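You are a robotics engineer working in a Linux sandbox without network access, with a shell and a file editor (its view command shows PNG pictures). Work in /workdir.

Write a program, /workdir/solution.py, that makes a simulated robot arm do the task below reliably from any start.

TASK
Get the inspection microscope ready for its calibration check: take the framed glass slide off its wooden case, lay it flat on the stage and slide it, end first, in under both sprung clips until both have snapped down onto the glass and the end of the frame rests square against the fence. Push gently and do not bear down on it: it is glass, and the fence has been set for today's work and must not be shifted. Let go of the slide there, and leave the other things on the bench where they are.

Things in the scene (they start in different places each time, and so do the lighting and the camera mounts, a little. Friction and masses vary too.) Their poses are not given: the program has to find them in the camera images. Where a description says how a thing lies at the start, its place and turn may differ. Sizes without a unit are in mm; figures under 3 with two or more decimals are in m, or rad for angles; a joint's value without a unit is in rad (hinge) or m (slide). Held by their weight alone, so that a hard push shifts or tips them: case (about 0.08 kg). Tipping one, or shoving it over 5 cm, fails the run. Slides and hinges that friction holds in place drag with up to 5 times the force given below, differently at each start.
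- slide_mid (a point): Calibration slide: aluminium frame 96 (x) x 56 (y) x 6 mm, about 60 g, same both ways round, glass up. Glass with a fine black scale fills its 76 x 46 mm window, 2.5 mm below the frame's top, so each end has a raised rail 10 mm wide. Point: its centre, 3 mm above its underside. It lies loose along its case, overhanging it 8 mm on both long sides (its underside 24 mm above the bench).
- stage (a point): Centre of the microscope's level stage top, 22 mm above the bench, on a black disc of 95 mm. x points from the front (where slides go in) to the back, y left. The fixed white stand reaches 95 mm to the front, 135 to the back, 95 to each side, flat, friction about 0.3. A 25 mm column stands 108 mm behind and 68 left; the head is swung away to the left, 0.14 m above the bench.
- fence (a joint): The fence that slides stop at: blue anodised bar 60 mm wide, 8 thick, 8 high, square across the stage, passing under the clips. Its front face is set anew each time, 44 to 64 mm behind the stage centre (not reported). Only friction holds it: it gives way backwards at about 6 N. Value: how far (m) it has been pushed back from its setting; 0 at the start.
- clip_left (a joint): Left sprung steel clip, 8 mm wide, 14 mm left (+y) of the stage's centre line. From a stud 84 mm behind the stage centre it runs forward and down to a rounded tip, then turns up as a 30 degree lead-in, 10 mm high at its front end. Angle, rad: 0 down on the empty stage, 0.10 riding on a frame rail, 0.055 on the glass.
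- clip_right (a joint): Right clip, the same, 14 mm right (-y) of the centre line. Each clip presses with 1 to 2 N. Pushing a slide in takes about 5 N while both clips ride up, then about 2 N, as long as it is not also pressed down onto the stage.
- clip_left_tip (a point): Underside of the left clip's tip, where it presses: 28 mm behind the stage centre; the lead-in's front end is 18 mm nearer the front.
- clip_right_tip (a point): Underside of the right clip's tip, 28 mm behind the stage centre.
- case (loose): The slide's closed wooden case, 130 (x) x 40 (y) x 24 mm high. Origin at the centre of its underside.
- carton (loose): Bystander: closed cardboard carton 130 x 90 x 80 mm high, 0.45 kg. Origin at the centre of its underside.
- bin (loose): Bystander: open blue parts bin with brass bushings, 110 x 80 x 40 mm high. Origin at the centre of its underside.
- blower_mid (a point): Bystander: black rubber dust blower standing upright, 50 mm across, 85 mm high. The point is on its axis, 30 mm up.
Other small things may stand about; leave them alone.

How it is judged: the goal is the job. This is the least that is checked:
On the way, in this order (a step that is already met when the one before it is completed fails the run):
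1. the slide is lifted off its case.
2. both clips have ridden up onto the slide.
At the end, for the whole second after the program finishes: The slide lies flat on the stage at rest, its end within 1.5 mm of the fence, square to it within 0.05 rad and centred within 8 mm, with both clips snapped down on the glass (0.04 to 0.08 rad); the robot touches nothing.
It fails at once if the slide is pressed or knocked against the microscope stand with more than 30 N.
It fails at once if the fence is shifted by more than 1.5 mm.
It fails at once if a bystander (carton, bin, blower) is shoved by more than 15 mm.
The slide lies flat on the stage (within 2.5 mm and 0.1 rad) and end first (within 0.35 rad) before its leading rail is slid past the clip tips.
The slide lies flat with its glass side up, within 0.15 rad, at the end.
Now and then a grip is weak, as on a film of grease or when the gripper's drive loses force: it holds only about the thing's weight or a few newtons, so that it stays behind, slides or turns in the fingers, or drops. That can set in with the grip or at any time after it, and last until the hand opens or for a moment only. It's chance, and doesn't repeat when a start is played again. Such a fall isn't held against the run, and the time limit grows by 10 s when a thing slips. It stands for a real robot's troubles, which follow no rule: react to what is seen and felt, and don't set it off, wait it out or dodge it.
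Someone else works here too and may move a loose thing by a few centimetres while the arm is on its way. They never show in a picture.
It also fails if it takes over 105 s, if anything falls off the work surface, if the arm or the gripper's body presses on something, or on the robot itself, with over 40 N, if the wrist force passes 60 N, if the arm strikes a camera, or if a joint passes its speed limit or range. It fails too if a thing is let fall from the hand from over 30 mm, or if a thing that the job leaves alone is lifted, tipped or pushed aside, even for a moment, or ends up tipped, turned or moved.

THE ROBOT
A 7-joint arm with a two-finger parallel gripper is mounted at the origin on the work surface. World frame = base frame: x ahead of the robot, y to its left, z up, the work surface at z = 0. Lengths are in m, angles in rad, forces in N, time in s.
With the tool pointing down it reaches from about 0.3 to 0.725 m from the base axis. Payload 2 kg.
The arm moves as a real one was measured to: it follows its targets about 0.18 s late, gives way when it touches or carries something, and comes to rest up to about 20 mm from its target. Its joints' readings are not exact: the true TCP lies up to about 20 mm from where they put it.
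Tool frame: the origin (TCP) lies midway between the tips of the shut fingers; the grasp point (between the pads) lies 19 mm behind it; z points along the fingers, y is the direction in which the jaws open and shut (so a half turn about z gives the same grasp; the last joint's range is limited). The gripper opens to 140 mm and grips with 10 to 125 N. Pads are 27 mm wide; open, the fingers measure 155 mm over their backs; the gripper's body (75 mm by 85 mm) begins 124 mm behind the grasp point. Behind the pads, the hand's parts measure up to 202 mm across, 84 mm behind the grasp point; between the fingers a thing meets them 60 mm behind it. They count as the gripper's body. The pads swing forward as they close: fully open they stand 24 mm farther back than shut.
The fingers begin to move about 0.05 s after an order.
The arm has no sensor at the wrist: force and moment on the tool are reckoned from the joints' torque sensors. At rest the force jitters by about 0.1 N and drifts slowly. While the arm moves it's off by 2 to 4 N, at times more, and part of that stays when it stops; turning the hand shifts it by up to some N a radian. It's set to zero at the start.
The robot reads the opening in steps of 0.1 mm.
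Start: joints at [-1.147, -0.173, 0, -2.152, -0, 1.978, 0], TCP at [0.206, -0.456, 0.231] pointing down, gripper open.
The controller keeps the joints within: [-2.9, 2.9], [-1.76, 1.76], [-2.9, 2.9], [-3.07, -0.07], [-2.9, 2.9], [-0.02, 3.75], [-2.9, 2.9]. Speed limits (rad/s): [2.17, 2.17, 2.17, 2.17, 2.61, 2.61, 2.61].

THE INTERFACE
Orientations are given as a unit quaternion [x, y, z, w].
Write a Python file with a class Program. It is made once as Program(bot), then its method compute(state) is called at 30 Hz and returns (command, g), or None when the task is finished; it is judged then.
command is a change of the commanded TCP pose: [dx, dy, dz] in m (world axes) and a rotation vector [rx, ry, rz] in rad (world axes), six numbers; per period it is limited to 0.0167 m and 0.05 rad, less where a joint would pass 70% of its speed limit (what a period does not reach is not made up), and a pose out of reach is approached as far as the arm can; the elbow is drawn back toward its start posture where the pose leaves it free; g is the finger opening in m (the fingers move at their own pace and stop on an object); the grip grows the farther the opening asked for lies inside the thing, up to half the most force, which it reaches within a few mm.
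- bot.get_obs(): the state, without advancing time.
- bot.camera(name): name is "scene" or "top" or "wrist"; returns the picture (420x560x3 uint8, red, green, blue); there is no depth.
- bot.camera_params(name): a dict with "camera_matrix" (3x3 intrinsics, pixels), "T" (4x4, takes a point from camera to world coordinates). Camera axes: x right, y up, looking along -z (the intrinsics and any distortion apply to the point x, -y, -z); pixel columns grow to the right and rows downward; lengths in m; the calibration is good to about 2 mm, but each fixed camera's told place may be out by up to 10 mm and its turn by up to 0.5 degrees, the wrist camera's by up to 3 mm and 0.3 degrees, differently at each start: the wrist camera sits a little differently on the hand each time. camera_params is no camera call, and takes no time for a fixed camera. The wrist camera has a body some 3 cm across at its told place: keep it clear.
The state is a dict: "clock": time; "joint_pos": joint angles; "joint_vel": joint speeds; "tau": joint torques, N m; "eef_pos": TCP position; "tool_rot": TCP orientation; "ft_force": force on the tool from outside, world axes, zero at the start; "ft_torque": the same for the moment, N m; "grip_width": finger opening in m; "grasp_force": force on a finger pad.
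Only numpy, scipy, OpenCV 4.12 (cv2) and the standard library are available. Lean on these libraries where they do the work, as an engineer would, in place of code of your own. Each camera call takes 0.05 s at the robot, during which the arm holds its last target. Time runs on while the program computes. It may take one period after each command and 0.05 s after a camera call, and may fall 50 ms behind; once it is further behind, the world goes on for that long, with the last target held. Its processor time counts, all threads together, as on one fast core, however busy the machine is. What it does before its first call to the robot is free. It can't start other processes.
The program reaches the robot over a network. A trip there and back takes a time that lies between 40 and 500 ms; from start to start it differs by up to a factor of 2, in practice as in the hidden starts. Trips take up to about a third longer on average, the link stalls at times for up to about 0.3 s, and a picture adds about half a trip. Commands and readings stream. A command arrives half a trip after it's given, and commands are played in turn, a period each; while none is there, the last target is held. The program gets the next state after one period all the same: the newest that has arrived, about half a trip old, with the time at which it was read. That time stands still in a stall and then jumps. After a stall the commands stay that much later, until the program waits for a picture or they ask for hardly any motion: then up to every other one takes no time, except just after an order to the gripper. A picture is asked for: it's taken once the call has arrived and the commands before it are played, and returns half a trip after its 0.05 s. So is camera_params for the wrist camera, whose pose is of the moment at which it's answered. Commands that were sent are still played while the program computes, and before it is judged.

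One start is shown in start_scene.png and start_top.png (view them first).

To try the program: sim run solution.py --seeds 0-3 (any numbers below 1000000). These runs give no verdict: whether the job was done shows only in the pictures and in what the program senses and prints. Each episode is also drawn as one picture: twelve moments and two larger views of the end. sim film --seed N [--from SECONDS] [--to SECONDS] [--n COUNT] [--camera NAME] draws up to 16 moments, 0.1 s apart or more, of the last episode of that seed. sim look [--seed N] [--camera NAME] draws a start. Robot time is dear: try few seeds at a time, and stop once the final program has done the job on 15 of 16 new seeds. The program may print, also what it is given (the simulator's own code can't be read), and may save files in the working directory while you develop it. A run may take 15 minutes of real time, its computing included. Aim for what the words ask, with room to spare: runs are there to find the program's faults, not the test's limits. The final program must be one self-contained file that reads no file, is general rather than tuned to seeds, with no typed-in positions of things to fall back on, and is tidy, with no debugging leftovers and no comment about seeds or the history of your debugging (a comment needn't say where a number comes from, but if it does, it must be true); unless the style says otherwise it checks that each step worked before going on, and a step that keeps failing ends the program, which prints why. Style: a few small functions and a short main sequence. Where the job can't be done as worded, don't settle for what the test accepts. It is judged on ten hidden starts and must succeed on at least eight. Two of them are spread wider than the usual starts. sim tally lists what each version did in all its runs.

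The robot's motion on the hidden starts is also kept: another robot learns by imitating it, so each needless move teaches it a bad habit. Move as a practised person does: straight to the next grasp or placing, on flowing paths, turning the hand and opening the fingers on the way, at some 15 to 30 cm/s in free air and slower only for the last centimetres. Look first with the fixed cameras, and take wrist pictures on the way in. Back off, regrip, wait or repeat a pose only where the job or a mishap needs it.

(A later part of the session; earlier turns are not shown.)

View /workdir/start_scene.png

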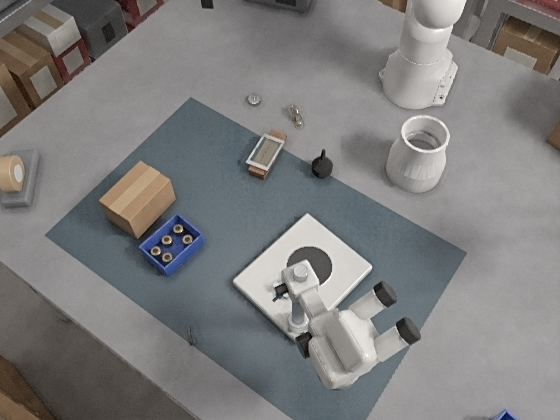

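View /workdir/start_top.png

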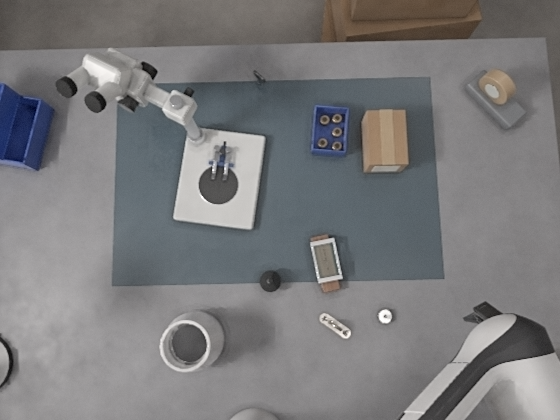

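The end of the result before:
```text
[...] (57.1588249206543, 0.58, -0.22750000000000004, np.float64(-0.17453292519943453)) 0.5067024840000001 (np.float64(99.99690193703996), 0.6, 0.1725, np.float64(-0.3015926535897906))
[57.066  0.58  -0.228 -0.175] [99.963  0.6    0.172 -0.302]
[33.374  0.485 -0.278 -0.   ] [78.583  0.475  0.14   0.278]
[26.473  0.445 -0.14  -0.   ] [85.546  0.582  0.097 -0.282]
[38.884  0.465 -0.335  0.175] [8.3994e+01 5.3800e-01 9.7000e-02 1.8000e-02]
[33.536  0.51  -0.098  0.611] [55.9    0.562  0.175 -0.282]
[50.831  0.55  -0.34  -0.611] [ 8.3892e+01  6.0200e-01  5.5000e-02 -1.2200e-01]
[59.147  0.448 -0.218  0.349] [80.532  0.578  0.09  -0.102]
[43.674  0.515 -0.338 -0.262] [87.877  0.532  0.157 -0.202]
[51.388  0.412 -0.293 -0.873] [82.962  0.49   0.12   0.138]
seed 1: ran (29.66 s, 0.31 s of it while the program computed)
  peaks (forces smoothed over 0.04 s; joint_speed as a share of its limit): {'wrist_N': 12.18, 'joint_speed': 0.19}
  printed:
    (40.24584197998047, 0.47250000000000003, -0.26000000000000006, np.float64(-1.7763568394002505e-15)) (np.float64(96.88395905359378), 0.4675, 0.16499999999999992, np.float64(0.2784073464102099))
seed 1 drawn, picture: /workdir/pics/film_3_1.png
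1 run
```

```bash
cd /workdir; python3 -c "import matplotlib" ; cat > dev/a1.py <<'E'
import numpy as np,pickle,glob,cv2
from scipy.spatial.transform import Rotation as R
np.set_printoptions(precision=1,suppress=True,linewidth=200)
log,pics=pickle.load(open('data/p1.pkl','rb'))
for i,(st,p,q,g) in enumerate(log):
    if i%6==0: print(i,'%.2f'%st['clock'],p*1e3,(st['eef_pos']-p)*1e3,(R.from_quat(st['tool_rot'])*R.from_quat(q).inv()).as_rotvec()*1e3,st['ft_force'],'%.1f'%(st['grip_width']*1e3))
for n,im,a,b,k in pics: print(n,a['clock'],b['clock'],k)
ims=[p[1] for p in pics[2:11]]
cv2.imwrite('m1.png',np.vstack([np.hstack(ims[i:i+3]) for i in(0,3,6)])[...,::-1])
E
python3 dev/a1.py
```

View /workdir/m1.png

View /workdir/pics/film_3_1.png

```text
0 0.00 [ 205.7 -455.4  228.6] [-0.2 -0.2  0.1] [ 0.   0.  -0.9] [0. 0. 0.] 139.9
6 1.07 [ 215.6 -448.2  225.4] [-10.1  -7.4   3.3] [  0.1   0.2 -43.2] [-0.1  0.  -0. ] 139.9
12 1.27 [ 237.7 -432.   218. ] [-32.1 -23.5  10.7] [   0.3    0.5 -138.1] [-0.5 -0.1  0.1] 139.9
18 1.47 [ 268.9 -409.1  207.7] [-56.3 -40.9  18.9] [   4.     4.3 -240.1] [-1.1 -0.6  0.4] 139.9
24 1.63 [ 305.9 -382.   195.3] [-76.2 -54.9  25.3] [   9.2   13.  -328.8] [0.3 0.8 0.6] 139.9
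30 1.88 [ 345.7 -352.9  182.1] [-80.9 -59.8  26.5] [   6.4   18.7 -352.9] [0.1 0.7 0.4] 139.9
36 2.07 [ 384.9 -324.2  169.1] [-85.1 -61.8  28.9] [   2.9   17.6 -372.4] [ 0.2 -0.4 -1.6] 139.9
42 2.27 [ 420.3 -298.2  157.3] [-81.6 -57.1  29. ] [  -1.3   15.5 -355.7] [ 1.3  2.4 -0.2] 139.9
48 2.48 [ 448.9 -277.3  147.9] [-70.6 -47.   24.4] [  -3.3   13.2 -303.8] [ 0.9  2.6 -1. ] 139.9
54 2.67 [ 467.2 -263.8  141.7] [-56.5 -31.4  15.5] [  -0.7   10.7 -231.7] [ 1.3  2.8 -1. ] 139.9
60 2.86 [ 472.5 -260.   140. ] [-36.3 -13.6   7.9] [   5.     7.8 -141.5] [ 1.5  3.1 -0.3] 139.9
66 3.38 [ 472.5 -260.   140. ] [-6.6  7.  -2.2] [ 16.6   5.2 -21.8] [0.9 3.9 0.2] 139.9
72 3.58 [ 472.5 -260.   140. ] [-6.1  6.6 -1.7] [ 16.    4.2 -20.2] [ 1.3  4.5 -0.3] 101.0
78 3.79 [ 472.5 -260.   140. ] [-6.4  5.9 -1.7] [ 15.9   4.2 -20.3] [ 1.2  4.9 -0.8] 80.0
84 4.31 [ 472.5 -260.   133.3] [-6.4  6.   4.9] [ 15.5   4.5 -19.9] [ 1.   5.1 -1. ] 80.0
90 4.51 [ 472.5 -260.   107.5] [-6.4  6.  30.8] [ 15.5   4.5 -19.8] [ 0.7  5.1 -1.2] 80.0
96 4.72 [ 472.5 -260.    80. ] [-5.1  5.3 55.8] [ 15.1   2.8 -19.7] [0.3 5.4 0.1] 80.0
102 4.92 [ 472.5 -260.    70. ] [-1.6  3.2 46.2] [ 14.   -1.3 -17. ] [0.8 2.8 1.3] 80.0
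108 5.43 [ 472.5 -260.    70. ] [-2.3  3.8 -3.2] [ 22.3   8.3 -11.7] [1.4 4.2 1.8] 80.0
114 5.64 [ 472.5 -260.    70. ] [-2.   3.8 -3.2] [ 21.7   7.8 -11.3] [1.1 4.2 1.6] 80.0
120 5.85 [ 472.5 -260.    70. ] [-2.2  3.5 -3.3] [ 20.7   8.4 -11.4] [1.  3.9 1.7] 80.0
126 6.36 [ 472.5 -260.    76.7] [ -2.4   3.1 -10.1] [ 18.6   9.6 -11.1] [0.2 4.3 1.5] 80.0
132 6.57 [ 472.5 -260.   102.5] [ -2.4   3.1 -35.9] [ 18.5   9.6 -11. ] [0.3 4.5 1.3] 63.9
138 6.78 [ 472.5 -260.   130. ] [ -1.6   2.3 -61.5] [ 16.    6.9 -11.1] [0.3 4.4 0.3] 56.0
144 6.97 [ 472.5 -259.7  140. ] [  3.6  -1.8 -54.6] [  4.6  -7.2 -11.1] [ 3.3  4.3 -0.6] 56.0
150 7.18 [ 470.5 -244.5  140. ] [  6.5 -19.  -21.4] [ -3.4 -10.2 -21. ] [ 0.4  3.5 -0.7] 56.0
156 7.38 [ 466.1 -210.4  140. ] [ 10.7 -53.   -4.7] [ -9.2 -15.2 -43. ] [0.7 2.1 1.5] 56.0
162 7.54 [ 459.9 -162.4  140. ] [ 18.2 -94.5  -3.9] [ -7.9 -12.6 -63.7] [0.1 2.5 0.6] 56.0
168 7.78 [ 452.5 -105.3  140. ] [  24.  -117.2   -7.9] [  0.6  -0.5 -59. ] [2.2 1.6 1.1] 56.0
174 7.96 [444.6 -44.1 140. ] [  28.3 -134.4   -7.2] [  5.4   5.5 -68.9] [3.4 1.2 1. ] 56.0
180 8.18 [436.8  16.3 140. ] [  28.2 -129.    -4.8] [  7.2   9.2 -66.6] [2.8 2.8 0.9] 56.0
186 8.38 [429.8  70.9 140. ] [  25.  -117.2   -3.5] [  6.2  10.6 -60. ] [1.4 4.5 0.4] 56.0
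192 8.56 [424.1 114.9 140. ] [  21.7 -107.    -2.9] [  3.9   9.8 -53.8] [0.9 3.8 0.5] 56.0
198 8.78 [420.5 143.2 140. ] [ 15.1 -75.3  -2.2] [  0.4   7.2 -32.3] [ 1.6  5.3 -0.4] 56.0
204 8.97 [419.4 151.3 140. ] [  6.9 -40.1  -2.7] [-3.3  7.1 -7.5] [ 0.7  5.6 -0.9] 56.0
210 9.52 [419.4 151.3 140. ] [-4.7 -3.1 -3.1] [-6.3  7.  18.7] [1.1 4.7 0.3] 56.0
216 9.68 [419.4 151.3 140. ] [-4.4 -3.6 -3. ] [-5.7  7.  17.2] [1.3 5.  0.4] 56.0
222 9.91 [419.4 151.3 140. ] [-4.2 -3.1 -2.1] [ 0.1  6.8 15.4] [-0.2  4.7  0.3] 56.0
228 10.44 [419.4 151.3 136.1] [-4.5 -0.1  3.7] [ 9.7  6.  12.9] [1.4 3.5 0.3] 56.0
234 10.63 [419.4 151.3 119.3] [-4.5 -0.1 20.6] [ 9.6  5.9 13. ] [1.5 3.8 0.2] 56.0
240 10.83 [419.4 151.3  96. ] [-4.9 -0.4 42.4] [ 8.2  8.4 12.7] [2.1 4.  1.1] 56.0
246 11.03 [419.4 151.3  74. ] [-3.1  0.1 52.8] [ 8.6  6.3 12.1] [2.5 5.2 0.8] 56.0
252 11.24 [419.4 151.3  61. ] [-3.  -0.2 41.1] [ 8.1  7.  11.8] [ 0.6  2.6 -0.3] 56.0
258 11.43 [419.4 151.3  60. ] [-3.6 -0.4 19.2] [ 7.6 10.3 11.7] [ 1.5  3.3 -0.2] 56.0
264 11.64 [419.4 151.3  60. ] [-4.1 -0.3  3.2] [ 7.4 15.5 11.7] [ 1.8  3.7 -0.5] 56.0
270 11.82 [419.4 151.3  60. ] [-4.3 -0.3  0.1] [ 7.5 17.9 11.8] [ 1.1  3.3 -1.1] 56.0
276 12.03 [419.8 151.4  60. ] [-4.6 -0.1  0.3] [ 7.6 17.3 11.9] [ 1.6  3.  -0.9] 56.0
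282 12.56 [422.1 152.   60. ] [-6.8 -0.6  0.5] [ 7.5 16.9 12.1] [ 1.4  2.9 -0.4] 56.0
288 12.74 [424.4 152.7  60. ] [-9.  -1.4  0.5] [ 7.3 16.6 12.1] [ 1.1  3.1 -0.2] 56.0
294 12.97 [426.7 153.3  60. ] [-10.6  -2.4   0.7] [ 6.9 14.8 12. ] [ 1.2  3.4 -0.5] 56.0
300 13.16 [429. 154.  60.] [-12.3  -3.1   0.9] [ 6.6 13.  11.9] [ 0.9  2.9 -0.2] 56.0
306 13.35 [431.3 154.7  60. ] [-13.9  -3.8   0.9] [ 6.5 11.8 12. ] [1.1 3.3 0.2] 56.0
312 13.57 [433.7 155.3  60. ] [-14.   -3.8   1. ] [ 6.7 10.9 12. ] [1.5 3.6 0.4] 56.0
318 13.78 [436. 156.  60.] [-13.7  -3.7   0.9] [ 7.2 10.3 12. ] [ 1.7  4.2 -0.8] 56.0
324 13.97 [438.3 156.6  60. ] [-13.7  -3.6   0.8] [ 7.6  9.8 12.1] [ 0.8  4.9 -1.2] 56.0
330 14.17 [440.6 157.3  60. ] [-13.5  -3.5   0.7] [ 8.   9.1 12.1] [ 1.1  4.9 -0.3] 56.0
336 14.37 [442.9 158.   60. ] [-13.3  -3.3   0.6] [ 8.4  8.4 12.1] [ 0.3  4.7 -0.5] 56.0
342 14.57 [445.2 158.6  60. ] [-12.9  -3.2   0.6] [ 8.8  7.6 12.2] [ 0.4  4.9 -0.9] 56.0
348 14.78 [447.5 159.3  60. ] [-12.7  -3.    0.5] [ 9.3  6.9 12.2] [ 0.6  4.8 -0.7] 56.0
354 14.97 [449.8 159.9  60. ] [-12.5  -2.9   0.4] [ 9.7  6.  12.2] [ 0.3  5.1 -0.3] 56.0
360 15.14 [452.1 160.6  60. ] [-12.7  -2.9   0.4] [10.1  5.4 12.3] [0.  3.5 0.2] 56.0
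366 15.37 [454.1 161.2  60. ] [-11.9  -2.6   0.3] [10.6  4.4 12.3] [ 0.6  3.8 -0.3] 56.0
372 15.53 [454.7 161.3  60. ] [-10.3  -2.1   0.2] [11.   3.6 12.3] [ 0.7  3.6 -0.9] 56.0
378 15.78 [455.3 161.5  60. ] [-8.1 -1.4  0. ] [11.5  2.8 12.3] [-0.2  3.9 -1.3] 56.0
384 15.97 [455.9 161.7  60. ] [-7.7 -1.2 -0.2] [11.6  2.9 12.4] [-1.   3.9 -1.2] 56.0
390 16.16 [456.4 161.8  60. ] [-7.7 -1.2 -0.2] [11.7  2.7 12.4] [-1.1  3.3 -0.9] 56.0
396 16.37 [457. 162.  60.] [-7.6 -1.1 -0.2] [11.9  2.3 12.4] [-1.3  3.3 -0.7] 56.0
402 16.57 [457.6 162.2  60. ] [-7.6 -1.1 -0.2] [12.   2.  12.4] [-1.3  3.5 -0.5] 56.0
408 16.76 [458.2 162.3  60. ] [-7.5 -1.1 -0.2] [12.1  1.8 12.4] [-1.5  3.5 -0.1] 56.0
414 16.97 [458.8 162.5  60. ] [-7.5 -1.  -0.2] [12.2  1.6 12.4] [-1.7  3.4 -0.2] 56.0
420 17.17 [459.3 162.7  60. ] [-7.4 -1.  -0.3] [12.4  1.3 12.4] [-1.7  3.8  0.4] 56.0
426 17.36 [459.9 162.8  60. ] [-7.3 -1.  -0.3] [12.5  1.1 12.4] [-1.3  3.9 -0.1] 56.0
432 17.52 [460.5 163.   60. ] [-7.4 -1.  -0.3] [12.6  0.9 12.4] [-1.2  3.7  0. ] 56.0
438 17.75 [461.1 163.2  60. ] [-7.2 -0.9 -0.3] [12.7  0.6 12.4] [-1.1  4.4 -0.1] 56.0
444 17.96 [461.6 163.3  60. ] [-7.1 -0.8 -0.3] [12.8  0.3 12.4] [-1.3  4.7  0.1] 56.0
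450 18.17 [462.2 163.5  60. ] [-7.  -0.8 -0.4] [13.   0.1 12.4] [-1.2  4.3  0.5] 56.0
456 18.37 [462.7 163.6  60. ] [-6.9 -0.7 -0.4] [13.1 -0.2 12.3] [-1.1  3.9  0.7] 56.0
462 18.56 [462.7 163.6  60. ] [-6.3 -0.5 -0.4] [13.2 -0.4 12.3] [-1.3  3.7  0.5] 56.0
468 18.77 [462.7 163.6  60. ] [-5.6 -0.3 -0.4] [13.3 -0.6 12.3] [-0.7  3.6  0.4] 56.0
474 19.29 [460.6 163.   60. ] [-3.3  0.4 -0.5] [13.3 -0.6 12.3] [-0.6  3.1  0.5] 56.0
480 19.47 [451.5 160.4  60. ] [ 5.8  3.  -0.5] [13.3 -0.6 12.3] [-0.6  3.   0.5] 56.0
486 19.69 [438.9 156.8  60. ] [18.3  6.7 -0.5] [13.3 -0.6 12.4] [-0.9  2.9  0.6] 56.0
492 19.88 [427.  153.4  60. ] [27.6  9.6 -2.3] [11.8  3.6 12.5] [ 0.9  2.3 -0.2] 56.0
498 20.09 [420.  151.4  60. ] [22.8  8.2 -6.6] [ 7.  16.4 12.7] [ 1.   3.5 -1.4] 56.0
504 20.29 [419.4 151.3  60. ] [11.5  4.8 -6.2] [ 4.7 20.6 12.8] [ 1.3  3.7 -1.3] 56.0
510 20.49 [419.4 151.3  60. ] [ 2.9  2.1 -4.4] [ 4.  20.4 13. ] [ 1.8  3.5 -1.5] 56.0
516 20.69 [419.4 151.3  59.6] [ 0.5  1.2 -2.9] [ 4.2 19.1 12.9] [2.3 2.4 0.3] 56.0
522 20.88 [419.4 151.3  57.2] [ 0.3  1.  -0.5] [ 4.2 19.3 12.6] [2.2 2.3 0. ] 56.0
528 21.07 [419.4 151.3  54.8] [0.1 1.  1.8] [ 4.1 19.7 12.5] [2.3 1.9 0.3] 56.0
534 21.27 [419.4 151.3  52.4] [-0.8  0.6  3.2] [ 3.9 20.4 12.4] [ 2.5  2.6 -0.1] 56.0
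540 21.49 [419.4 151.3  50. ] [-1.5  0.3  4.2] [ 4.3 19.1 12.4] [1.8 3.  0.7] 56.0
546 21.68 [419.4 151.3  47.6] [-2.   0.1  5.4] [ 4.8 17.7 12.3] [2.  2.8 1.1] 56.0
552 21.88 [419.4 151.3  45.2] [-2.5 -0.1  6.6] [ 5.3 16.2 12.2] [2.2 3.5 1.1] 56.0
558 22.09 [419.4 151.3  42.8] [-3.  -0.2  7.6] [ 5.7 14.7 12.2] [1.9 3.4 0.8] 56.0
564 22.25 [419.4 151.3  40.4] [-3.2 -0.3  8.3] [ 5.9 14.3 12.1] [1.8 3.1 1. ] 56.0
570 22.48 [419.4 151.3  38. ] [-3.2 -0.3  7.8] [ 5.9 14.4 12.1] [1.6 3.4 1.1] 56.0
576 22.69 [419.4 151.3  35.6] [-3.1 -0.3  7.6] [ 5.9 14.5 12. ] [1.3 4.3 1.4] 56.0
582 22.89 [419.4 151.3  33.2] [-3.1 -0.2  7.6] [ 5.9 14.5 11.9] [2.  4.7 1.7] 56.0
588 23.08 [419.4 151.3  30.8] [-3.1 -0.2  7.8] [ 5.9 14.5 11.9] [1.2 6.  2.3] 56.0
594 23.28 [419.4 151.3  28.4] [-3.1 -0.2  7.8] [ 6.  14.5 11.8] [1.7 5.3 2.1] 56.0
600 23.48 [419.4 151.3  26. ] [-3.  -0.2  7.8] [ 6.  14.4 11.8] [1.6 5.1 2. ] 56.0
606 23.68 [419.4 151.3  23.6] [-3.  -0.2  7.8] [ 6.  14.5 11.7] [2.2 5.3 1.1] 56.0
612 23.88 [419.4 151.3  21.2] [-3.  -0.2  7.9] [ 6.  14.4 11.7] [2.2 4.5 1. ] 56.0
618 24.08 [419.4 151.3  18.8] [-3.  -0.2  7.8] [ 6.  14.4 11.6] [ 1.8  4.1 -0.2] 56.0
624 24.29 [419.4 151.3  16.4] [-2.9 -0.2  9. ] [ 5.7 14.2 10.3] [-0.3  4.2  6.1] 56.0
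630 24.48 [419.4 151.3  14. ] [-2.9 -0.2 11.4] [ 5.7 14.1  9.8] [-0.5  4.3  5.5] 56.0
636 24.68 [419.4 151.3  11.6] [-2.9 -0.1 13.8] [ 5.7 13.8  9.1] [-1.1  4.2  7.8] 56.0
642 24.88 [419.4 151.3  10.8] [-2.8 -0.1 14.5] [ 5.6 13.4  8.3] [-1.8  3.8 10.2] 56.0
648 25.09 [419.4 151.3  10.8] [-2.8 -0.1 14.4] [ 5.4 13.   7.3] [-2.3  3.7 12.4] 56.0
654 25.29 [419.4 151.3  10.8] [-2.8 -0.1 14.4] [ 5.3 12.9  7. ] [-2.3  3.9 12.4] 56.0
660 26.12 [419.4 151.3  12.4] [-2.8 -0.1 12.8] [ 5.3 12.9  6.9] [-2.3  3.8 12.4] 56.0
666 26.31 [419.4 151.3  14.8] [-2.8 -0.1 10.4] [ 5.3 12.9  6.9] [-2.3  3.8 12.4] 56.0
672 26.50 [419.4 151.3  17.2] [-2.8 -0.1  8. ] [ 5.3 12.9  6.9] [-2.3  3.8 12.3] 56.0
678 26.70 [419.4 151.3  19.6] [-2.8 -0.1  5.6] [ 5.3 12.9  7. ] [-2.3  3.8 12.3] 56.0
684 26.80 [419.4 151.3  22. ] [-2.8 -0.1  3.3] [ 5.3 12.8  7. ] [-2.2  3.7 11.5] 56.0
690 27.11 [419.4 151.3  24.4] [-2.8 -0.1  0.9] [ 5.4 12.7  7. ] [-1.9  3.8  9.8] 56.0
696 27.32 [419.4 151.3  26.8] [-2.7 -0.1 -1.5] [ 5.4 12.6  7. ] [-1.7  3.8  8.1] 56.0
702 27.51 [419.4 151.3  29.2] [-2.7 -0.  -3.8] [ 5.4 12.6  7. ] [-1.2  3.9  6.3] 56.0
708 27.71 [419.4 151.3  30.8] [-2.7 -0.  -5.4] [ 5.5 12.5  7. ] [-0.3  4.2  4.4] 56.0
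714 27.92 [419.4 151.3  30.8] [-2.6 -0.  -5.3] [ 5.5 12.4  7.1] [0.7 4.7 2.3] 56.0
720 28.11 [419.4 151.3  30.8] [-2.6  0.  -5.3] [ 5.5 12.2  7.1] [1.3 4.7 1.1] 56.0
top 0.0 0.2083 0
wrist 0.2083 0.5333 0
wrist 2.8583 3.2 60
wrist 3.8833 4.1833 81
wrist 4.9167 5.25 102
wrist 5.9417 6.2583 123
wrist 8.975 9.3083 204
wrist 9.9917 10.3333 225
wrist 12.025 12.3667 276
wrist 18.8667 19.1833 471
wrist 25.3917 25.7 657
scene 25.7 26.0083 657
Traceback (most recent call last):
  File "<string>", line 1, in <module>
    import matplotlib
ModuleNotFoundError: No module named 'matplotlib'
```

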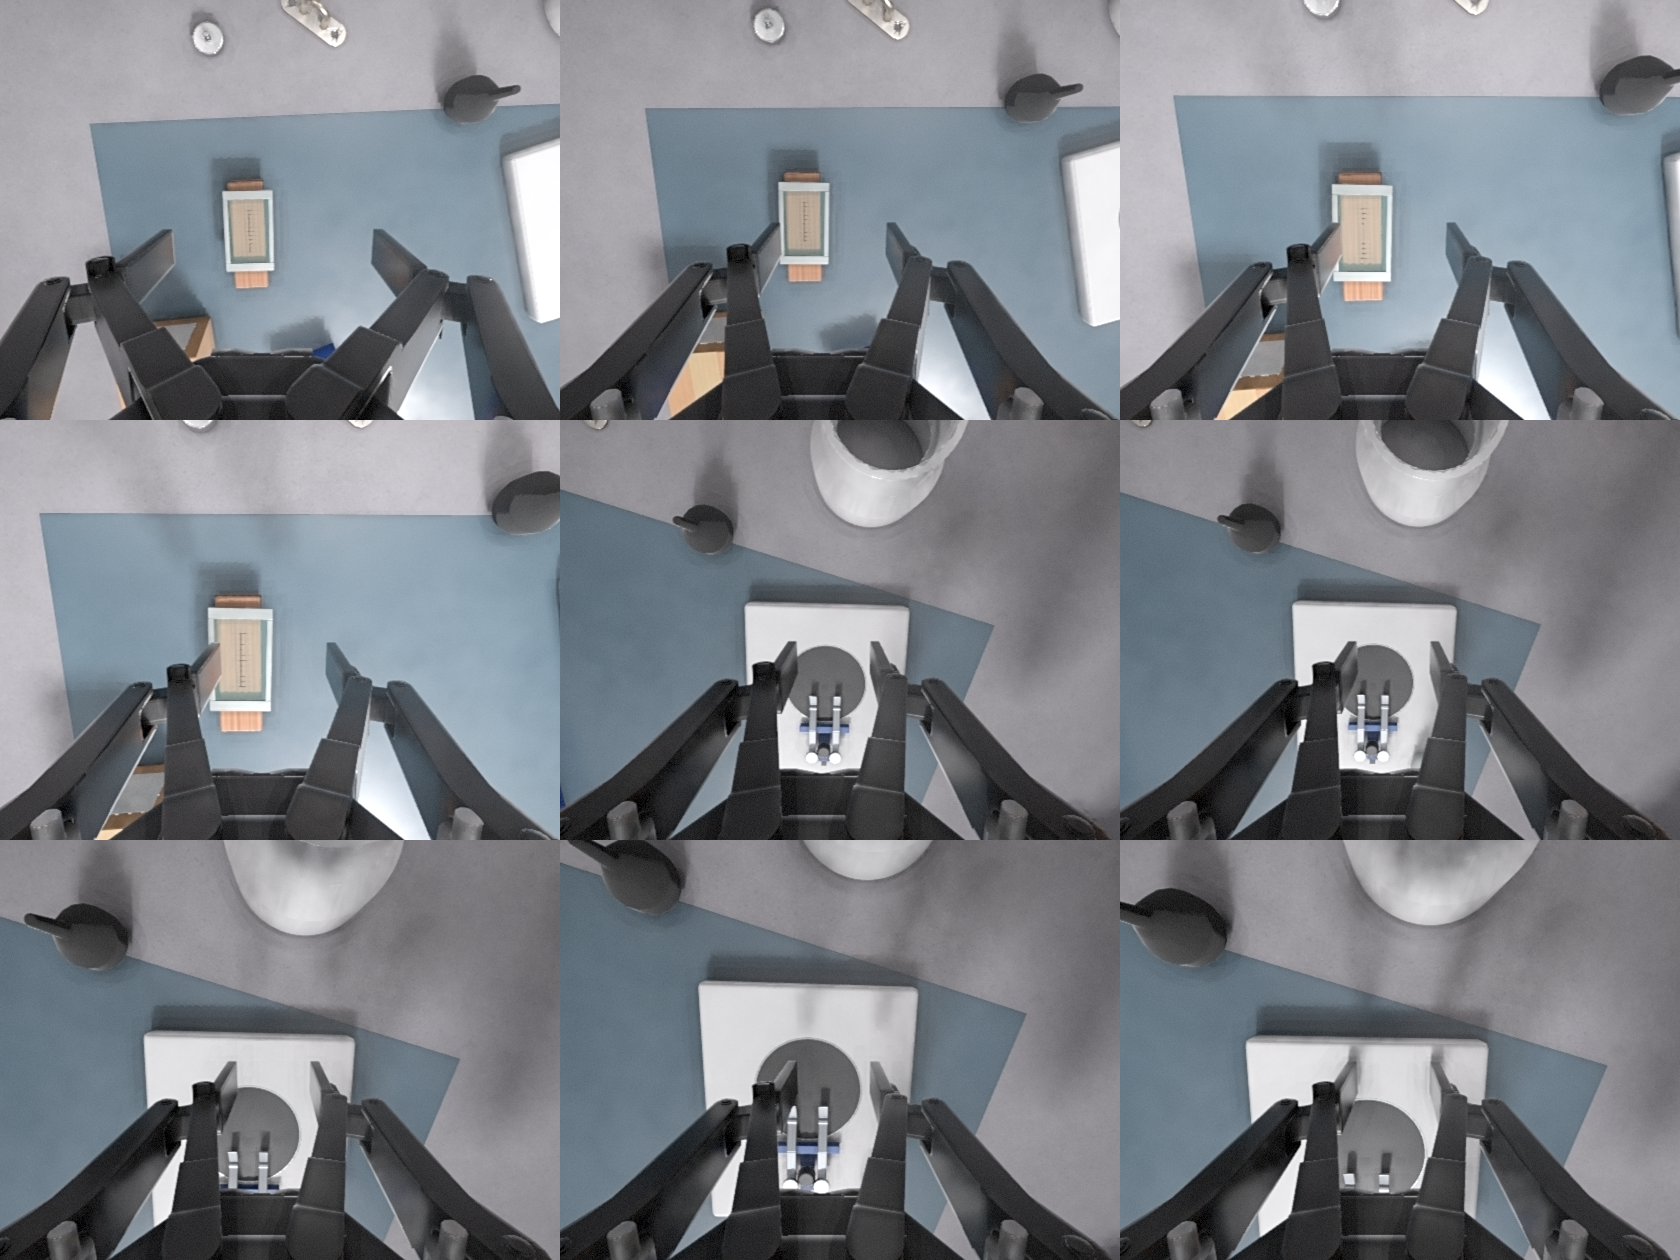

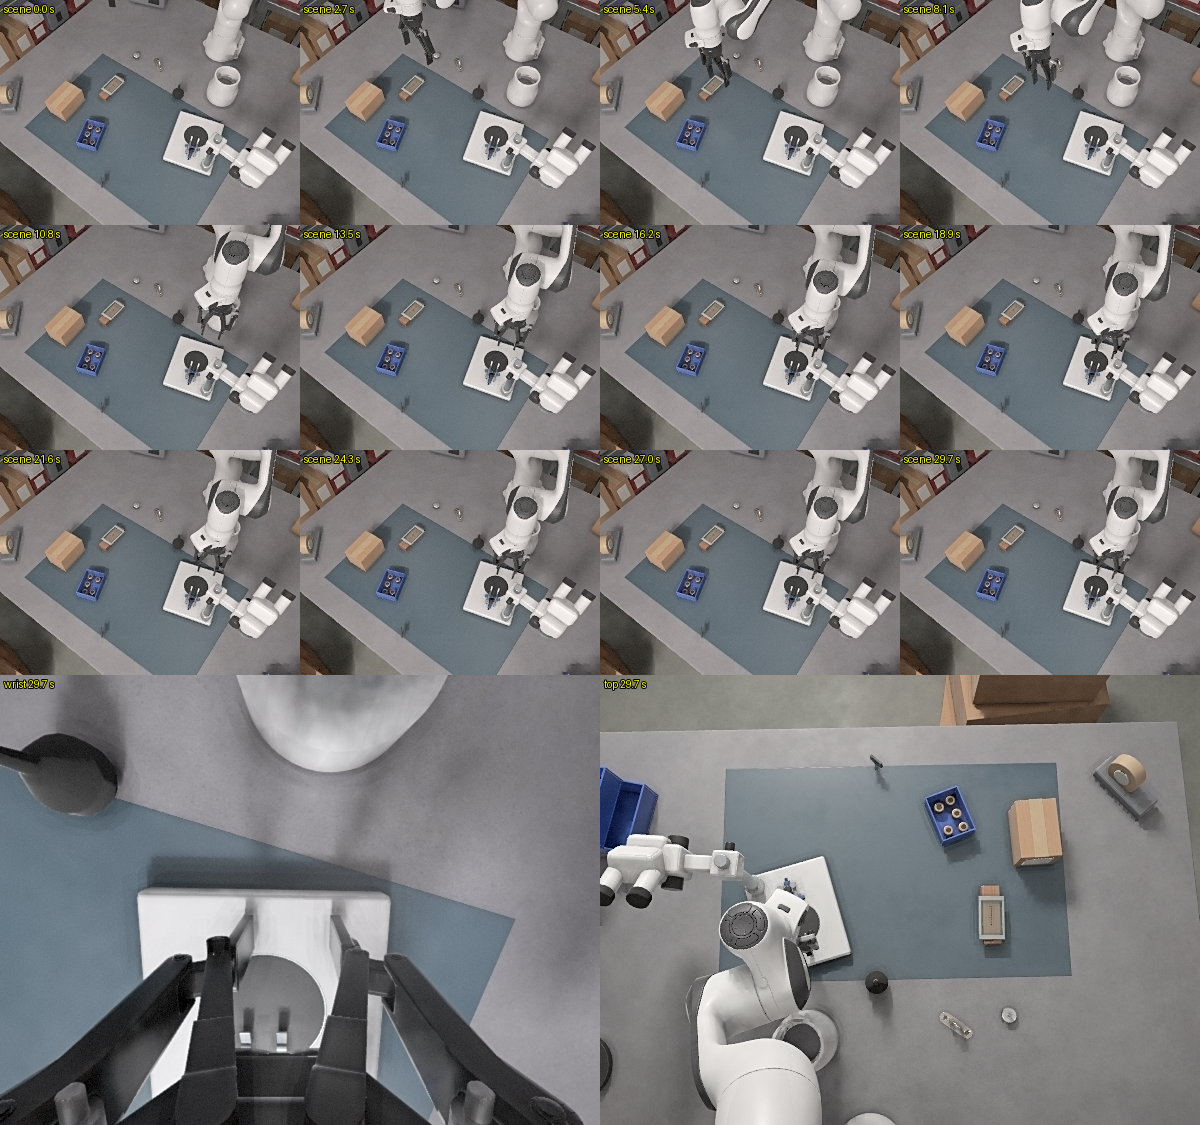

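```bash
cd /workdir; cat > dev/kin.py <<'E'
import numpy as np
from scipy.spatial.transform import Rotation as R
DH=[(0,.333,0),(0,0,-1),(0,.316,1),(.0825,0,1),(-.0825,.384,-1),(0,0,1),(.088,0,1)]
def frames(q):
    T=np.eye(4);out=[]
    for (a,d,s),t in zip(DH,q):
        ca,sa=(1,0) if s==0 else (0,s);c,n=np.cos(t),np.sin(t)
        T=T@np.array([[c,-n,0,a],[n*ca,c*ca,-sa,-d*sa],[n*sa,c*sa,ca,d*ca],[0,0,0,1]]);out.append(T)
    return out
def jac(q,p):
    F=frames(q);return np.array([np.r_[np.cross(T[:3,2],p-T[:3,3]),T[:3,2]] for T in F]).T
E
cat > dev/a2.py <<'E'
import sys;sys.path.insert(0,'dev')
from kin import *
import pickle
np.set_printoptions(precision=1,suppress=True,linewidth=220,formatter={'float':lambda x:'%6.1f'%x})
log,pics=pickle.load(open('data/p1.pkl','rb'))
for i in(0,200,400):
    st=log[i][0];T=frames(st['joint_pos'])[-1];print(T[:3,:3].T@(st['eef_pos']-T[:3,3])*1e3,R.from_matrix(T[:3,:3].T@R.from_quat(st['tool_rot']).as_matrix()).as_rotvec()*1e3)
for i,(st,p,q,g) in enumerate(log):
    if i%8==0 and i>60:
        J=jac(st['joint_pos'],st['eef_pos']);e=np.r_[p-st['eef_pos'],(R.from_quat(q)*R.from_quat(st['tool_rot']).inv()).as_rotvec()]
        J6=np.delete(J,2,1)
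        print(i,st['joint_pos']*1e3,np.linalg.solve(J6,e)*1e3,st['joint_vel']*1e3)
E
python3 dev/a2.py
```

```text
[  -0.0   -0.0  350.9] [   0.0    0.0   -0.0]
[   0.0   -0.0  350.9] [   0.0    0.0   -0.0]
[   0.0   -0.0  350.9] [   0.0    0.0   -0.0]
64 [-719.7   13.8  216.2 -2183.3   11.2 2184.1 -486.9] [   1.6   13.2   19.3  -18.4    6.2  -10.8] [  -1.9   18.8   -4.1   21.6   -0.2    1.1  -27.3]
72 [-719.6   14.6  215.9 -2181.1   10.9 2184.1 -489.9] [   1.9   12.4   17.1  -18.1    6.2   -7.9] [   5.9   -0.9   -9.4    0.1   -1.2    1.3   -3.3]
80 [-708.3   14.6  203.1 -2181.1   10.9 2184.1 -491.2] [   3.3   12.3   17.1  -17.6    6.2   -6.9] [  63.1    0.9  -65.4   -0.1   -0.6    1.6   -0.9]
88 [-681.2   14.6  176.5 -2181.1   10.9 2184.1 -491.3] [   3.6   40.8  -11.1  -22.4   62.7   -3.7] [   2.2    2.4    2.3    1.0    0.7   -2.2   -0.6]
96 [-674.6   20.5  169.8 -2181.1   10.4 2191.6 -491.3] [   5.1   82.7  -56.0  -30.8  147.3    2.0] [  53.7   94.8  -50.4   -3.7  -10.5  120.9    2.2]
104 [-643.9  138.1  138.3 -2224.4   -5.0 2343.3 -491.3] [   3.8   -7.7   -7.5  -20.2   17.7    6.1] [  17.2   54.5  -17.5   -1.3   -4.3   43.0   -1.0]
112 [-642.0  139.9  137.0 -2224.4   -5.0 2345.8 -491.3] [   3.1   -9.6   -7.5  -20.0   15.2    6.0] [  17.0   -1.6  -12.4    0.1    0.9   -0.8    1.0]
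120 [-632.8  139.9  127.7 -2224.4   -5.0 2345.9 -491.3] [   3.2   -9.8   -7.6  -18.3   15.1    4.8] [  39.8    2.0  -43.2    2.9   -1.6    2.5   -0.7]
128 [-614.4  139.9  109.5 -2224.4   -5.0 2346.1 -491.3] [   2.9  -33.9    1.9  -11.1  -18.3    0.0] [   0.9   -0.2    1.9   -0.7   -2.2    1.9    2.9]
136 [-612.1  139.3  107.0 -2224.4   -5.0 2346.2 -491.3] [   3.2  -98.6   27.8   -0.6 -109.1   -6.6] [  19.0  -19.0  -18.0    3.3    1.3    0.2   -1.1]
144 [-605.3  111.2  100.4 -2212.1   -5.0 2326.9 -491.3] [   3.2  -95.2   35.6    3.4 -134.5   -9.6] [  29.0 -203.7  -23.9  123.3   -2.0 -290.0   -6.5]
152 [-597.2   49.2   92.5 -2177.7   -5.0 2239.7 -491.3] [  38.9  -65.4  -40.5    6.6  -37.7    7.6] [  30.2 -188.0  -25.6   72.7    4.5 -210.5   -1.5]
160 [-586.3   28.9   89.0 -2174.7   -5.0 2219.7 -491.3] [ 113.9 -137.1 -157.6   15.3    4.8   47.8] [  92.4   -7.2   -4.5  -15.4   -3.3  -19.3    5.8]
168 [-534.9   -1.7   97.7 -2220.9    1.2 2219.4 -483.6] [ 179.7 -212.6 -238.1   25.1   26.5  105.4] [ 220.0 -238.3  119.9 -294.6   51.6   -2.5  131.6]
176 [-468.7  -81.6  143.6 -2308.9   19.8 2219.4 -429.4] [ 234.1 -217.9 -234.4   36.4   27.8  140.7] [ 316.1 -367.7  225.3 -381.6  102.4   -2.7  277.8]
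184 [-374.1 -176.6  209.7 -2404.1   52.7 2219.4 -346.3] [ 259.8 -157.9 -157.7   37.5   14.5  165.2] [ 392.4 -321.0  263.6 -307.6  137.5   -1.8  344.3]
192 [-268.2 -241.6  277.9 -2463.6   87.7 2219.4 -251.6] [ 241.8  -76.8  -69.6   23.4    4.9  169.1] [ 415.4 -172.8  255.4 -149.5  118.7    1.9  382.5]
200 [-153.0 -267.1  342.0 -2481.3  111.9 2219.4 -143.6] [ 144.0  -10.5   -5.5    4.9    1.9  117.1] [ 359.5  -13.5  170.0   -2.1   39.8   -3.2  341.1]
208 [ -31.5 -267.3  370.4 -2481.3  115.3 2219.4  -41.4] [  -0.5    4.0   10.7    3.5    1.5   17.6] [  -2.3    2.0   -8.6    0.7    1.8   -0.7    0.4]
216 [ -30.7 -267.3  367.5 -2481.3  115.3 2219.4  -41.4] [   1.7    4.3   10.7    2.5    1.6   18.4] [  30.1   -0.7  -45.7    0.8    1.1    0.4    0.4]
224 [  -4.9 -267.3  339.6 -2481.3  115.3 2219.4  -40.4] [   4.6    6.9   10.4   -7.1    2.6   24.8] [ 116.3   -0.9 -116.9    1.5    0.6    0.7   15.4]
232 [  42.2 -267.3  294.2 -2481.3  110.3 2219.4  -31.9] [   7.1   32.1   -9.2  -21.6   44.0   32.0] [   3.4   -0.4   -2.2   -1.3    1.6   -2.1    0.7]
240 [  53.7 -263.1  283.1 -2481.3  104.5 2220.3  -27.3] [  13.1   74.7  -49.9  -28.2  128.9   38.1] [  76.0   61.3  -73.1   -3.7  -40.4   45.1   34.7]
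248 [  75.8 -227.3  264.7 -2502.1   90.7 2277.4  -15.7] [  12.4   93.1  -57.5  -32.5  152.2   40.7] [  82.3  205.3  -63.4 -137.0  -64.3  334.0   52.6]
256 [  97.0 -162.0  246.8 -2536.9   71.5 2372.3   -1.0] [   6.4   56.2  -20.8  -28.1   82.7   36.8] [  71.7  241.6  -67.9 -100.9  -70.5  313.3   51.9]
264 [ 116.4 -110.7  227.9 -2550.5   56.8 2429.7    9.4] [   4.7    8.4   -4.3  -19.6   25.3   31.0] [  75.1  115.6  -75.5   -6.1  -29.4   85.3   21.4]
272 [ 135.8 -102.1  208.2 -2550.5   52.4 2435.9   12.4] [   4.6    0.2   -4.3  -18.6   19.1   30.4] [  69.8    0.6  -72.1   -0.6  -10.5    3.1   10.8]
280 [ 168.3 -102.1  176.0 -2550.5   47.1 2436.0   16.8] [   3.5    6.5    2.1  -20.1   18.3   30.8] [  10.4    0.8  -11.9   -1.3   -2.4   -0.3    1.0]
288 [ 170.4 -102.1  173.9 -2550.6   46.4 2436.1   17.3] [   2.7   15.4   12.4  -22.1   16.8   31.9] [  28.9   -1.3  -26.8    1.4  -11.1    2.6    6.6]
296 [ 183.7 -102.1  159.7 -2550.5   42.2 2438.1   19.8] [   2.8   24.6   22.6  -22.3   13.4   32.1] [  51.3    2.6  -53.2    2.2  -16.1    5.6    9.5]
304 [ 196.7 -101.5  146.3 -2550.3   38.5 2440.3   22.2] [   2.5   33.0   32.5  -22.5    9.8   32.1] [  42.7   11.6  -47.8    6.1  -13.1    6.3    6.8]
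312 [ 208.3  -95.3  134.0 -2543.3   35.1 2440.5   24.3] [   2.4   35.7   35.9  -22.4    8.0   32.0] [  38.9   33.3  -42.7   37.7  -11.9    1.4    7.2]
320 [ 217.9  -86.6  123.7 -2534.0   32.4 2440.5   25.8] [   2.4   35.8   37.0  -22.3    6.3   32.0] [  33.0   36.7  -40.4   37.7  -10.4    3.2    5.7]
328 [ 227.2  -77.7  113.7 -2524.3   29.9 2440.5   27.2] [   2.5   35.6   37.8  -22.2    4.4   31.9] [  34.0   36.3  -37.9   38.4   -8.9    2.6    5.2]
336 [ 236.9  -67.9  103.5 -2513.4   27.4 2440.5   28.5] [   2.5   34.3   37.3  -21.9    2.4   31.7] [  30.8   33.3  -34.5   38.5   -8.2    1.6    3.7]
344 [ 244.8  -58.9   95.0 -2503.4   25.6 2440.5   29.5] [   2.5   34.0   37.9  -21.8    0.4   31.7] [  29.0   33.4  -30.9   40.1   -7.1   -0.6    1.8]
352 [ 252.0  -50.0   87.3 -2493.4   24.0 2440.5   30.2] [   2.5   33.6   38.4  -21.8   -1.7   31.6] [  23.9   30.2  -26.8   39.9   -4.6   -2.5    1.7]
360 [ 258.0  -42.0   80.8 -2484.3   22.7 2440.5   30.7] [   2.5   34.1   39.9  -21.8   -3.8   31.6] [  24.9   34.9  -22.7   37.6   -3.3   -2.0    1.2]
368 [ 264.5  -32.4   73.8 -2473.3   21.5 2440.5   31.2] [   2.7   30.5   36.6  -21.4   -5.5   31.5] [  22.8   36.6  -21.5   38.6   -2.7   -2.3   -0.9]
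376 [ 269.6  -24.2   68.4 -2463.9   20.6 2440.5   31.4] [   2.9   24.4   30.0  -20.8   -6.2   31.3] [  19.4   32.2  -20.7   37.3   -4.5    4.7   -0.5]
384 [ 274.5  -18.4   63.3 -2458.0   20.2 2440.5   31.5] [   3.1   20.6   26.7  -20.6   -6.8   31.3] [  19.2   13.4  -14.2   12.0   -2.3   -1.2    0.4]
392 [ 278.8  -16.6   58.9 -2455.7   20.0 2440.5   31.6] [   3.0   20.9   27.1  -20.6   -7.4   31.2] [  16.4    5.1  -16.9    8.5    1.9    3.0   -0.2]
400 [ 283.0  -14.7   54.7 -2453.3   19.8 2440.5   31.7] [   3.0   21.1   27.4  -20.6   -7.9   31.2] [  14.6    6.2  -17.2   10.2   -3.6    1.6   -1.7]
408 [ 286.8  -12.4   50.7 -2450.7   19.6 2440.5   31.7] [   3.0   20.9   27.5  -20.5   -8.5   31.2] [  12.5    8.7  -13.8   11.1   -0.6    0.6   -1.1]
416 [ 290.3  -10.2   47.1 -2448.2   19.5 2440.5   31.7] [   3.0   20.8   27.6  -20.5   -9.1   31.2] [  13.9    8.0  -15.4    9.1    1.2   -3.3    1.2]
424 [ 293.4   -8.0   44.0 -2445.7   19.4 2440.5   31.7] [   2.9   20.7   27.8  -20.5   -9.7   31.1] [  11.2   10.5  -13.5    7.1   -1.8    1.2    3.7]
432 [ 295.7   -6.2   41.5 -2443.5   19.3 2440.5   31.7] [   2.9   21.0   28.3  -20.5  -10.3   31.1] [   9.2    8.9  -11.9   10.5   -1.7   -3.9    1.6]
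440 [ 298.8   -3.6   38.3 -2440.5   19.2 2440.5   31.7] [   2.9   20.5   27.9  -20.5  -10.9   31.1] [   8.4    6.6  -10.2   12.0   -0.3   -2.6   -3.6]
448 [ 301.1   -1.4   35.9 -2437.9   19.1 2440.5   31.7] [   2.9   20.4   28.1  -20.5  -11.5   31.0] [   9.0    8.7  -11.2    9.2    1.3   -0.6    1.5]
456 [ 303.1    0.7   33.9 -2435.5   19.1 2440.5   31.7] [   2.9   20.1   28.0  -20.5  -12.0   31.0] [   8.2    8.8   -8.6   13.3    1.7   -2.1    0.3]
464 [ 305.0    2.9   31.8 -2432.9   19.0 2440.5   31.7] [   3.0   17.9   25.4  -20.4  -12.0   30.9] [   6.0    7.6   -9.9    8.6   -3.0   -0.2   -4.8]
472 [ 308.6    4.7   28.2 -2431.1   19.0 2440.5   31.7] [   3.1   14.6   21.7  -20.2  -11.6   30.9] [   1.2   -2.7   -2.0   -3.6   -0.5   -2.9   -0.0]
480 [ 308.9    4.7   28.0 -2431.0   19.0 2440.5   31.7] [   4.5  -14.6  -15.3  -18.7   -3.8   31.1] [  -2.1    0.5   -2.5    2.1    1.0   -1.0    3.0]
488 [ 310.2    4.7   27.2 -2431.3   19.0 2440.5   32.1] [   6.2  -60.6  -73.4  -16.5    8.6   31.2] [   9.1   -0.1   -0.8  -10.2   -2.3    3.2    4.6]
496 [ 312.1    0.8   26.9 -2447.3   19.0 2440.5   33.4] [   6.6  -92.4 -102.6  -14.6   18.0   30.2] [  10.0  -65.1   -2.5 -139.7   -2.8   -2.3    3.5]
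504 [ 314.7  -38.6   26.8 -2497.1   19.0 2440.5   35.6] [   4.8  -60.2  -58.5  -14.2   16.5   28.4] [  10.0 -164.9    0.7 -175.5    2.9   -0.3   10.0]
512 [ 316.6  -71.6   26.2 -2529.6   19.0 2440.5   36.8] [   3.5  -28.0  -25.4  -14.3   15.1   27.4] [   6.9  -70.7   -2.3  -60.6    0.1    1.7    8.3]
520 [ 317.7  -77.4   25.0 -2534.8   19.0 2440.5   36.9] [   3.8  -17.9  -21.6  -14.6   20.7   27.5] [   6.3    1.4   -4.5   -2.1    0.5    0.9    3.2]
528 [ 318.6  -77.4   23.9 -2535.2   19.0 2440.5   36.9] [   4.0  -10.9  -23.3  -14.8   29.8   27.6] [   0.9    1.5   -6.7   -5.9   -1.5    2.4    0.6]
536 [ 319.6  -77.4   22.9 -2540.0   19.0 2445.0   36.9] [   4.0   -3.8  -20.6  -15.0   34.5   27.7] [   4.8    0.3   -2.3  -22.4   -0.0   34.1    1.1]
544 [ 320.4  -77.4   22.1 -2546.0   19.0 2452.9   36.9] [   4.0    3.5  -16.6  -15.3   35.9   27.9] [   3.7    0.8   -3.4  -23.5    2.9   29.7   -0.8]
552 [ 321.2  -77.4   21.3 -2551.9   19.0 2460.9   37.0] [   3.9   10.8  -12.6  -15.6   37.1   28.1] [   7.8    1.6   -2.4  -20.9   -2.1   27.4   -1.1]
560 [ 322.0  -75.9   20.6 -2557.1   19.0 2469.3   37.0] [   3.9   16.8   -9.3  -15.9   38.1   28.2] [   5.6   14.3   -1.8  -17.7   -0.9   31.4   -0.5]
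568 [ 322.6  -69.4   20.0 -2559.5   19.0 2478.5   37.0] [   3.9   17.8   -8.5  -16.2   38.1   28.4] [   2.3   30.0    1.7   -4.4   -1.9   34.4   -1.5]
576 [ 323.3  -60.9   19.3 -2561.2   19.0 2488.5   37.0] [   3.8   17.0   -8.4  -16.5   37.4   28.6] [   2.0   28.1   -2.6   -8.4   -3.2   37.4   -1.0]
584 [ 323.8  -53.6   18.8 -2562.8   19.0 2497.4   37.0] [   3.8   17.4   -8.4  -16.7   37.7   28.8] [   1.3   29.3   -0.9   -6.3   -1.2   34.9   -0.3]
592 [ 324.4  -46.1   18.3 -2564.3   19.0 2506.4   37.0] [   3.7   17.8   -8.3  -16.9   38.0   29.0] [  -1.7   29.2   -3.6   -6.8    2.5   33.1    1.3]
600 [ 324.8  -38.5   17.9 -2565.8   19.0 2515.6   37.0] [   3.7   18.0   -8.1  -17.2   38.0   29.1] [   3.4   30.6    0.9   -5.7    2.8   34.4    2.4]
608 [ 325.3  -30.6   17.5 -2567.2   19.0 2524.8   37.0] [   3.6   18.2   -7.9  -17.4   38.0   29.3] [   1.1   27.9   -1.2   -7.1   -0.3   31.8   -1.5]
616 [ 325.7  -22.7   17.1 -2568.5   19.0 2534.0   37.0] [   3.6   18.3   -7.8  -17.6   38.0   29.4] [   1.0   28.0   -0.4   -6.3    0.5   36.0   -1.0]
624 [ 326.2  -17.7   16.8 -2569.2   18.3 2539.9   39.1] [   3.4   21.4   -8.2  -17.2   41.3   27.5] [   2.1   -3.7   -2.8   -1.5   -9.5    1.8   14.0]
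632 [ 326.5  -17.7   16.6 -2569.3   18.2 2540.1   39.8] [   3.4   29.3   -9.4  -17.1   50.2   26.7] [  -1.3   -1.5   -0.1   -4.4   -0.5    3.1    4.1]
640 [ 326.8  -17.7   16.3 -2569.7   17.9 2541.0   41.3] [   3.3   35.2   -9.9  -16.8   56.2   25.2] [   3.7    0.2   -0.9   -3.1    1.3    0.2    6.6]
648 [ 327.2  -17.7   16.2 -2570.1   17.2 2541.9   43.4] [   3.0   35.3   -9.4  -16.2   55.3   23.3] [   3.2    0.4    0.1   -0.2   -0.3    1.7    7.2]
656 [ 327.5  -17.7   15.9 -2570.2   17.0 2542.0   44.0] [   3.0   35.3   -9.4  -16.0   55.2   22.7] [  -0.1    2.6   -2.7   -0.5    0.0   -0.7   -3.2]
664 [ 327.8  -17.7   15.6 -2570.2   17.0 2542.0   44.0] [   2.9   27.4   -8.1  -16.0   46.0   22.8] [   0.2   -0.4   -1.2    0.9    0.2   -1.1   -0.5]
672 [ 327.9  -17.7   15.6 -2570.2   17.0 2542.0   44.0] [   2.9   19.4   -6.8  -16.0   36.8   22.8] [   1.2    2.4    2.6    3.6    0.1    0.5    0.2]
680 [ 328.0  -17.8   15.4 -2570.2   17.0 2542.0   44.0] [   2.9   11.6   -5.6  -16.0   27.7   22.9] [   1.4   -3.1   -4.0    2.4   -0.7   -1.0    0.9]
688 [ 328.2  -17.9   15.2 -2570.2   17.0 2542.0   44.0] [   2.8    3.8   -4.3  -16.0   18.5   23.0] [  -1.1    1.1   -0.5   -0.9    0.9   -2.5    0.2]
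696 [ 328.3  -18.0   15.1 -2570.2   17.0 2542.0   44.0] [   2.8   -4.0   -3.0  -16.0    9.3   23.0] [  -0.9   -1.7    2.2    1.0   -1.9    1.4    4.3]
704 [ 328.5  -18.1   15.0 -2570.2   17.0 2542.0   44.0] [   2.7  -11.8   -1.7  -16.1    0.1   23.1] [  -0.9    0.7    3.1   -0.0   -1.9    0.5    0.6]
712 [ 328.6  -18.2   14.9 -2570.2   17.0 2542.0   44.0] [   2.7  -13.7   -1.4  -16.1   -2.2   23.1] [  -2.8   -3.1   -0.6   -1.9   -2.2    0.4   -2.3]
720 [ 328.8  -18.4   14.8 -2570.2   17.0 2542.0   44.0] [   2.6  -13.5   -1.4  -16.1   -2.2   23.1] [  -0.0    1.6   -0.7    0.7   -0.1    3.3    1.7]
```

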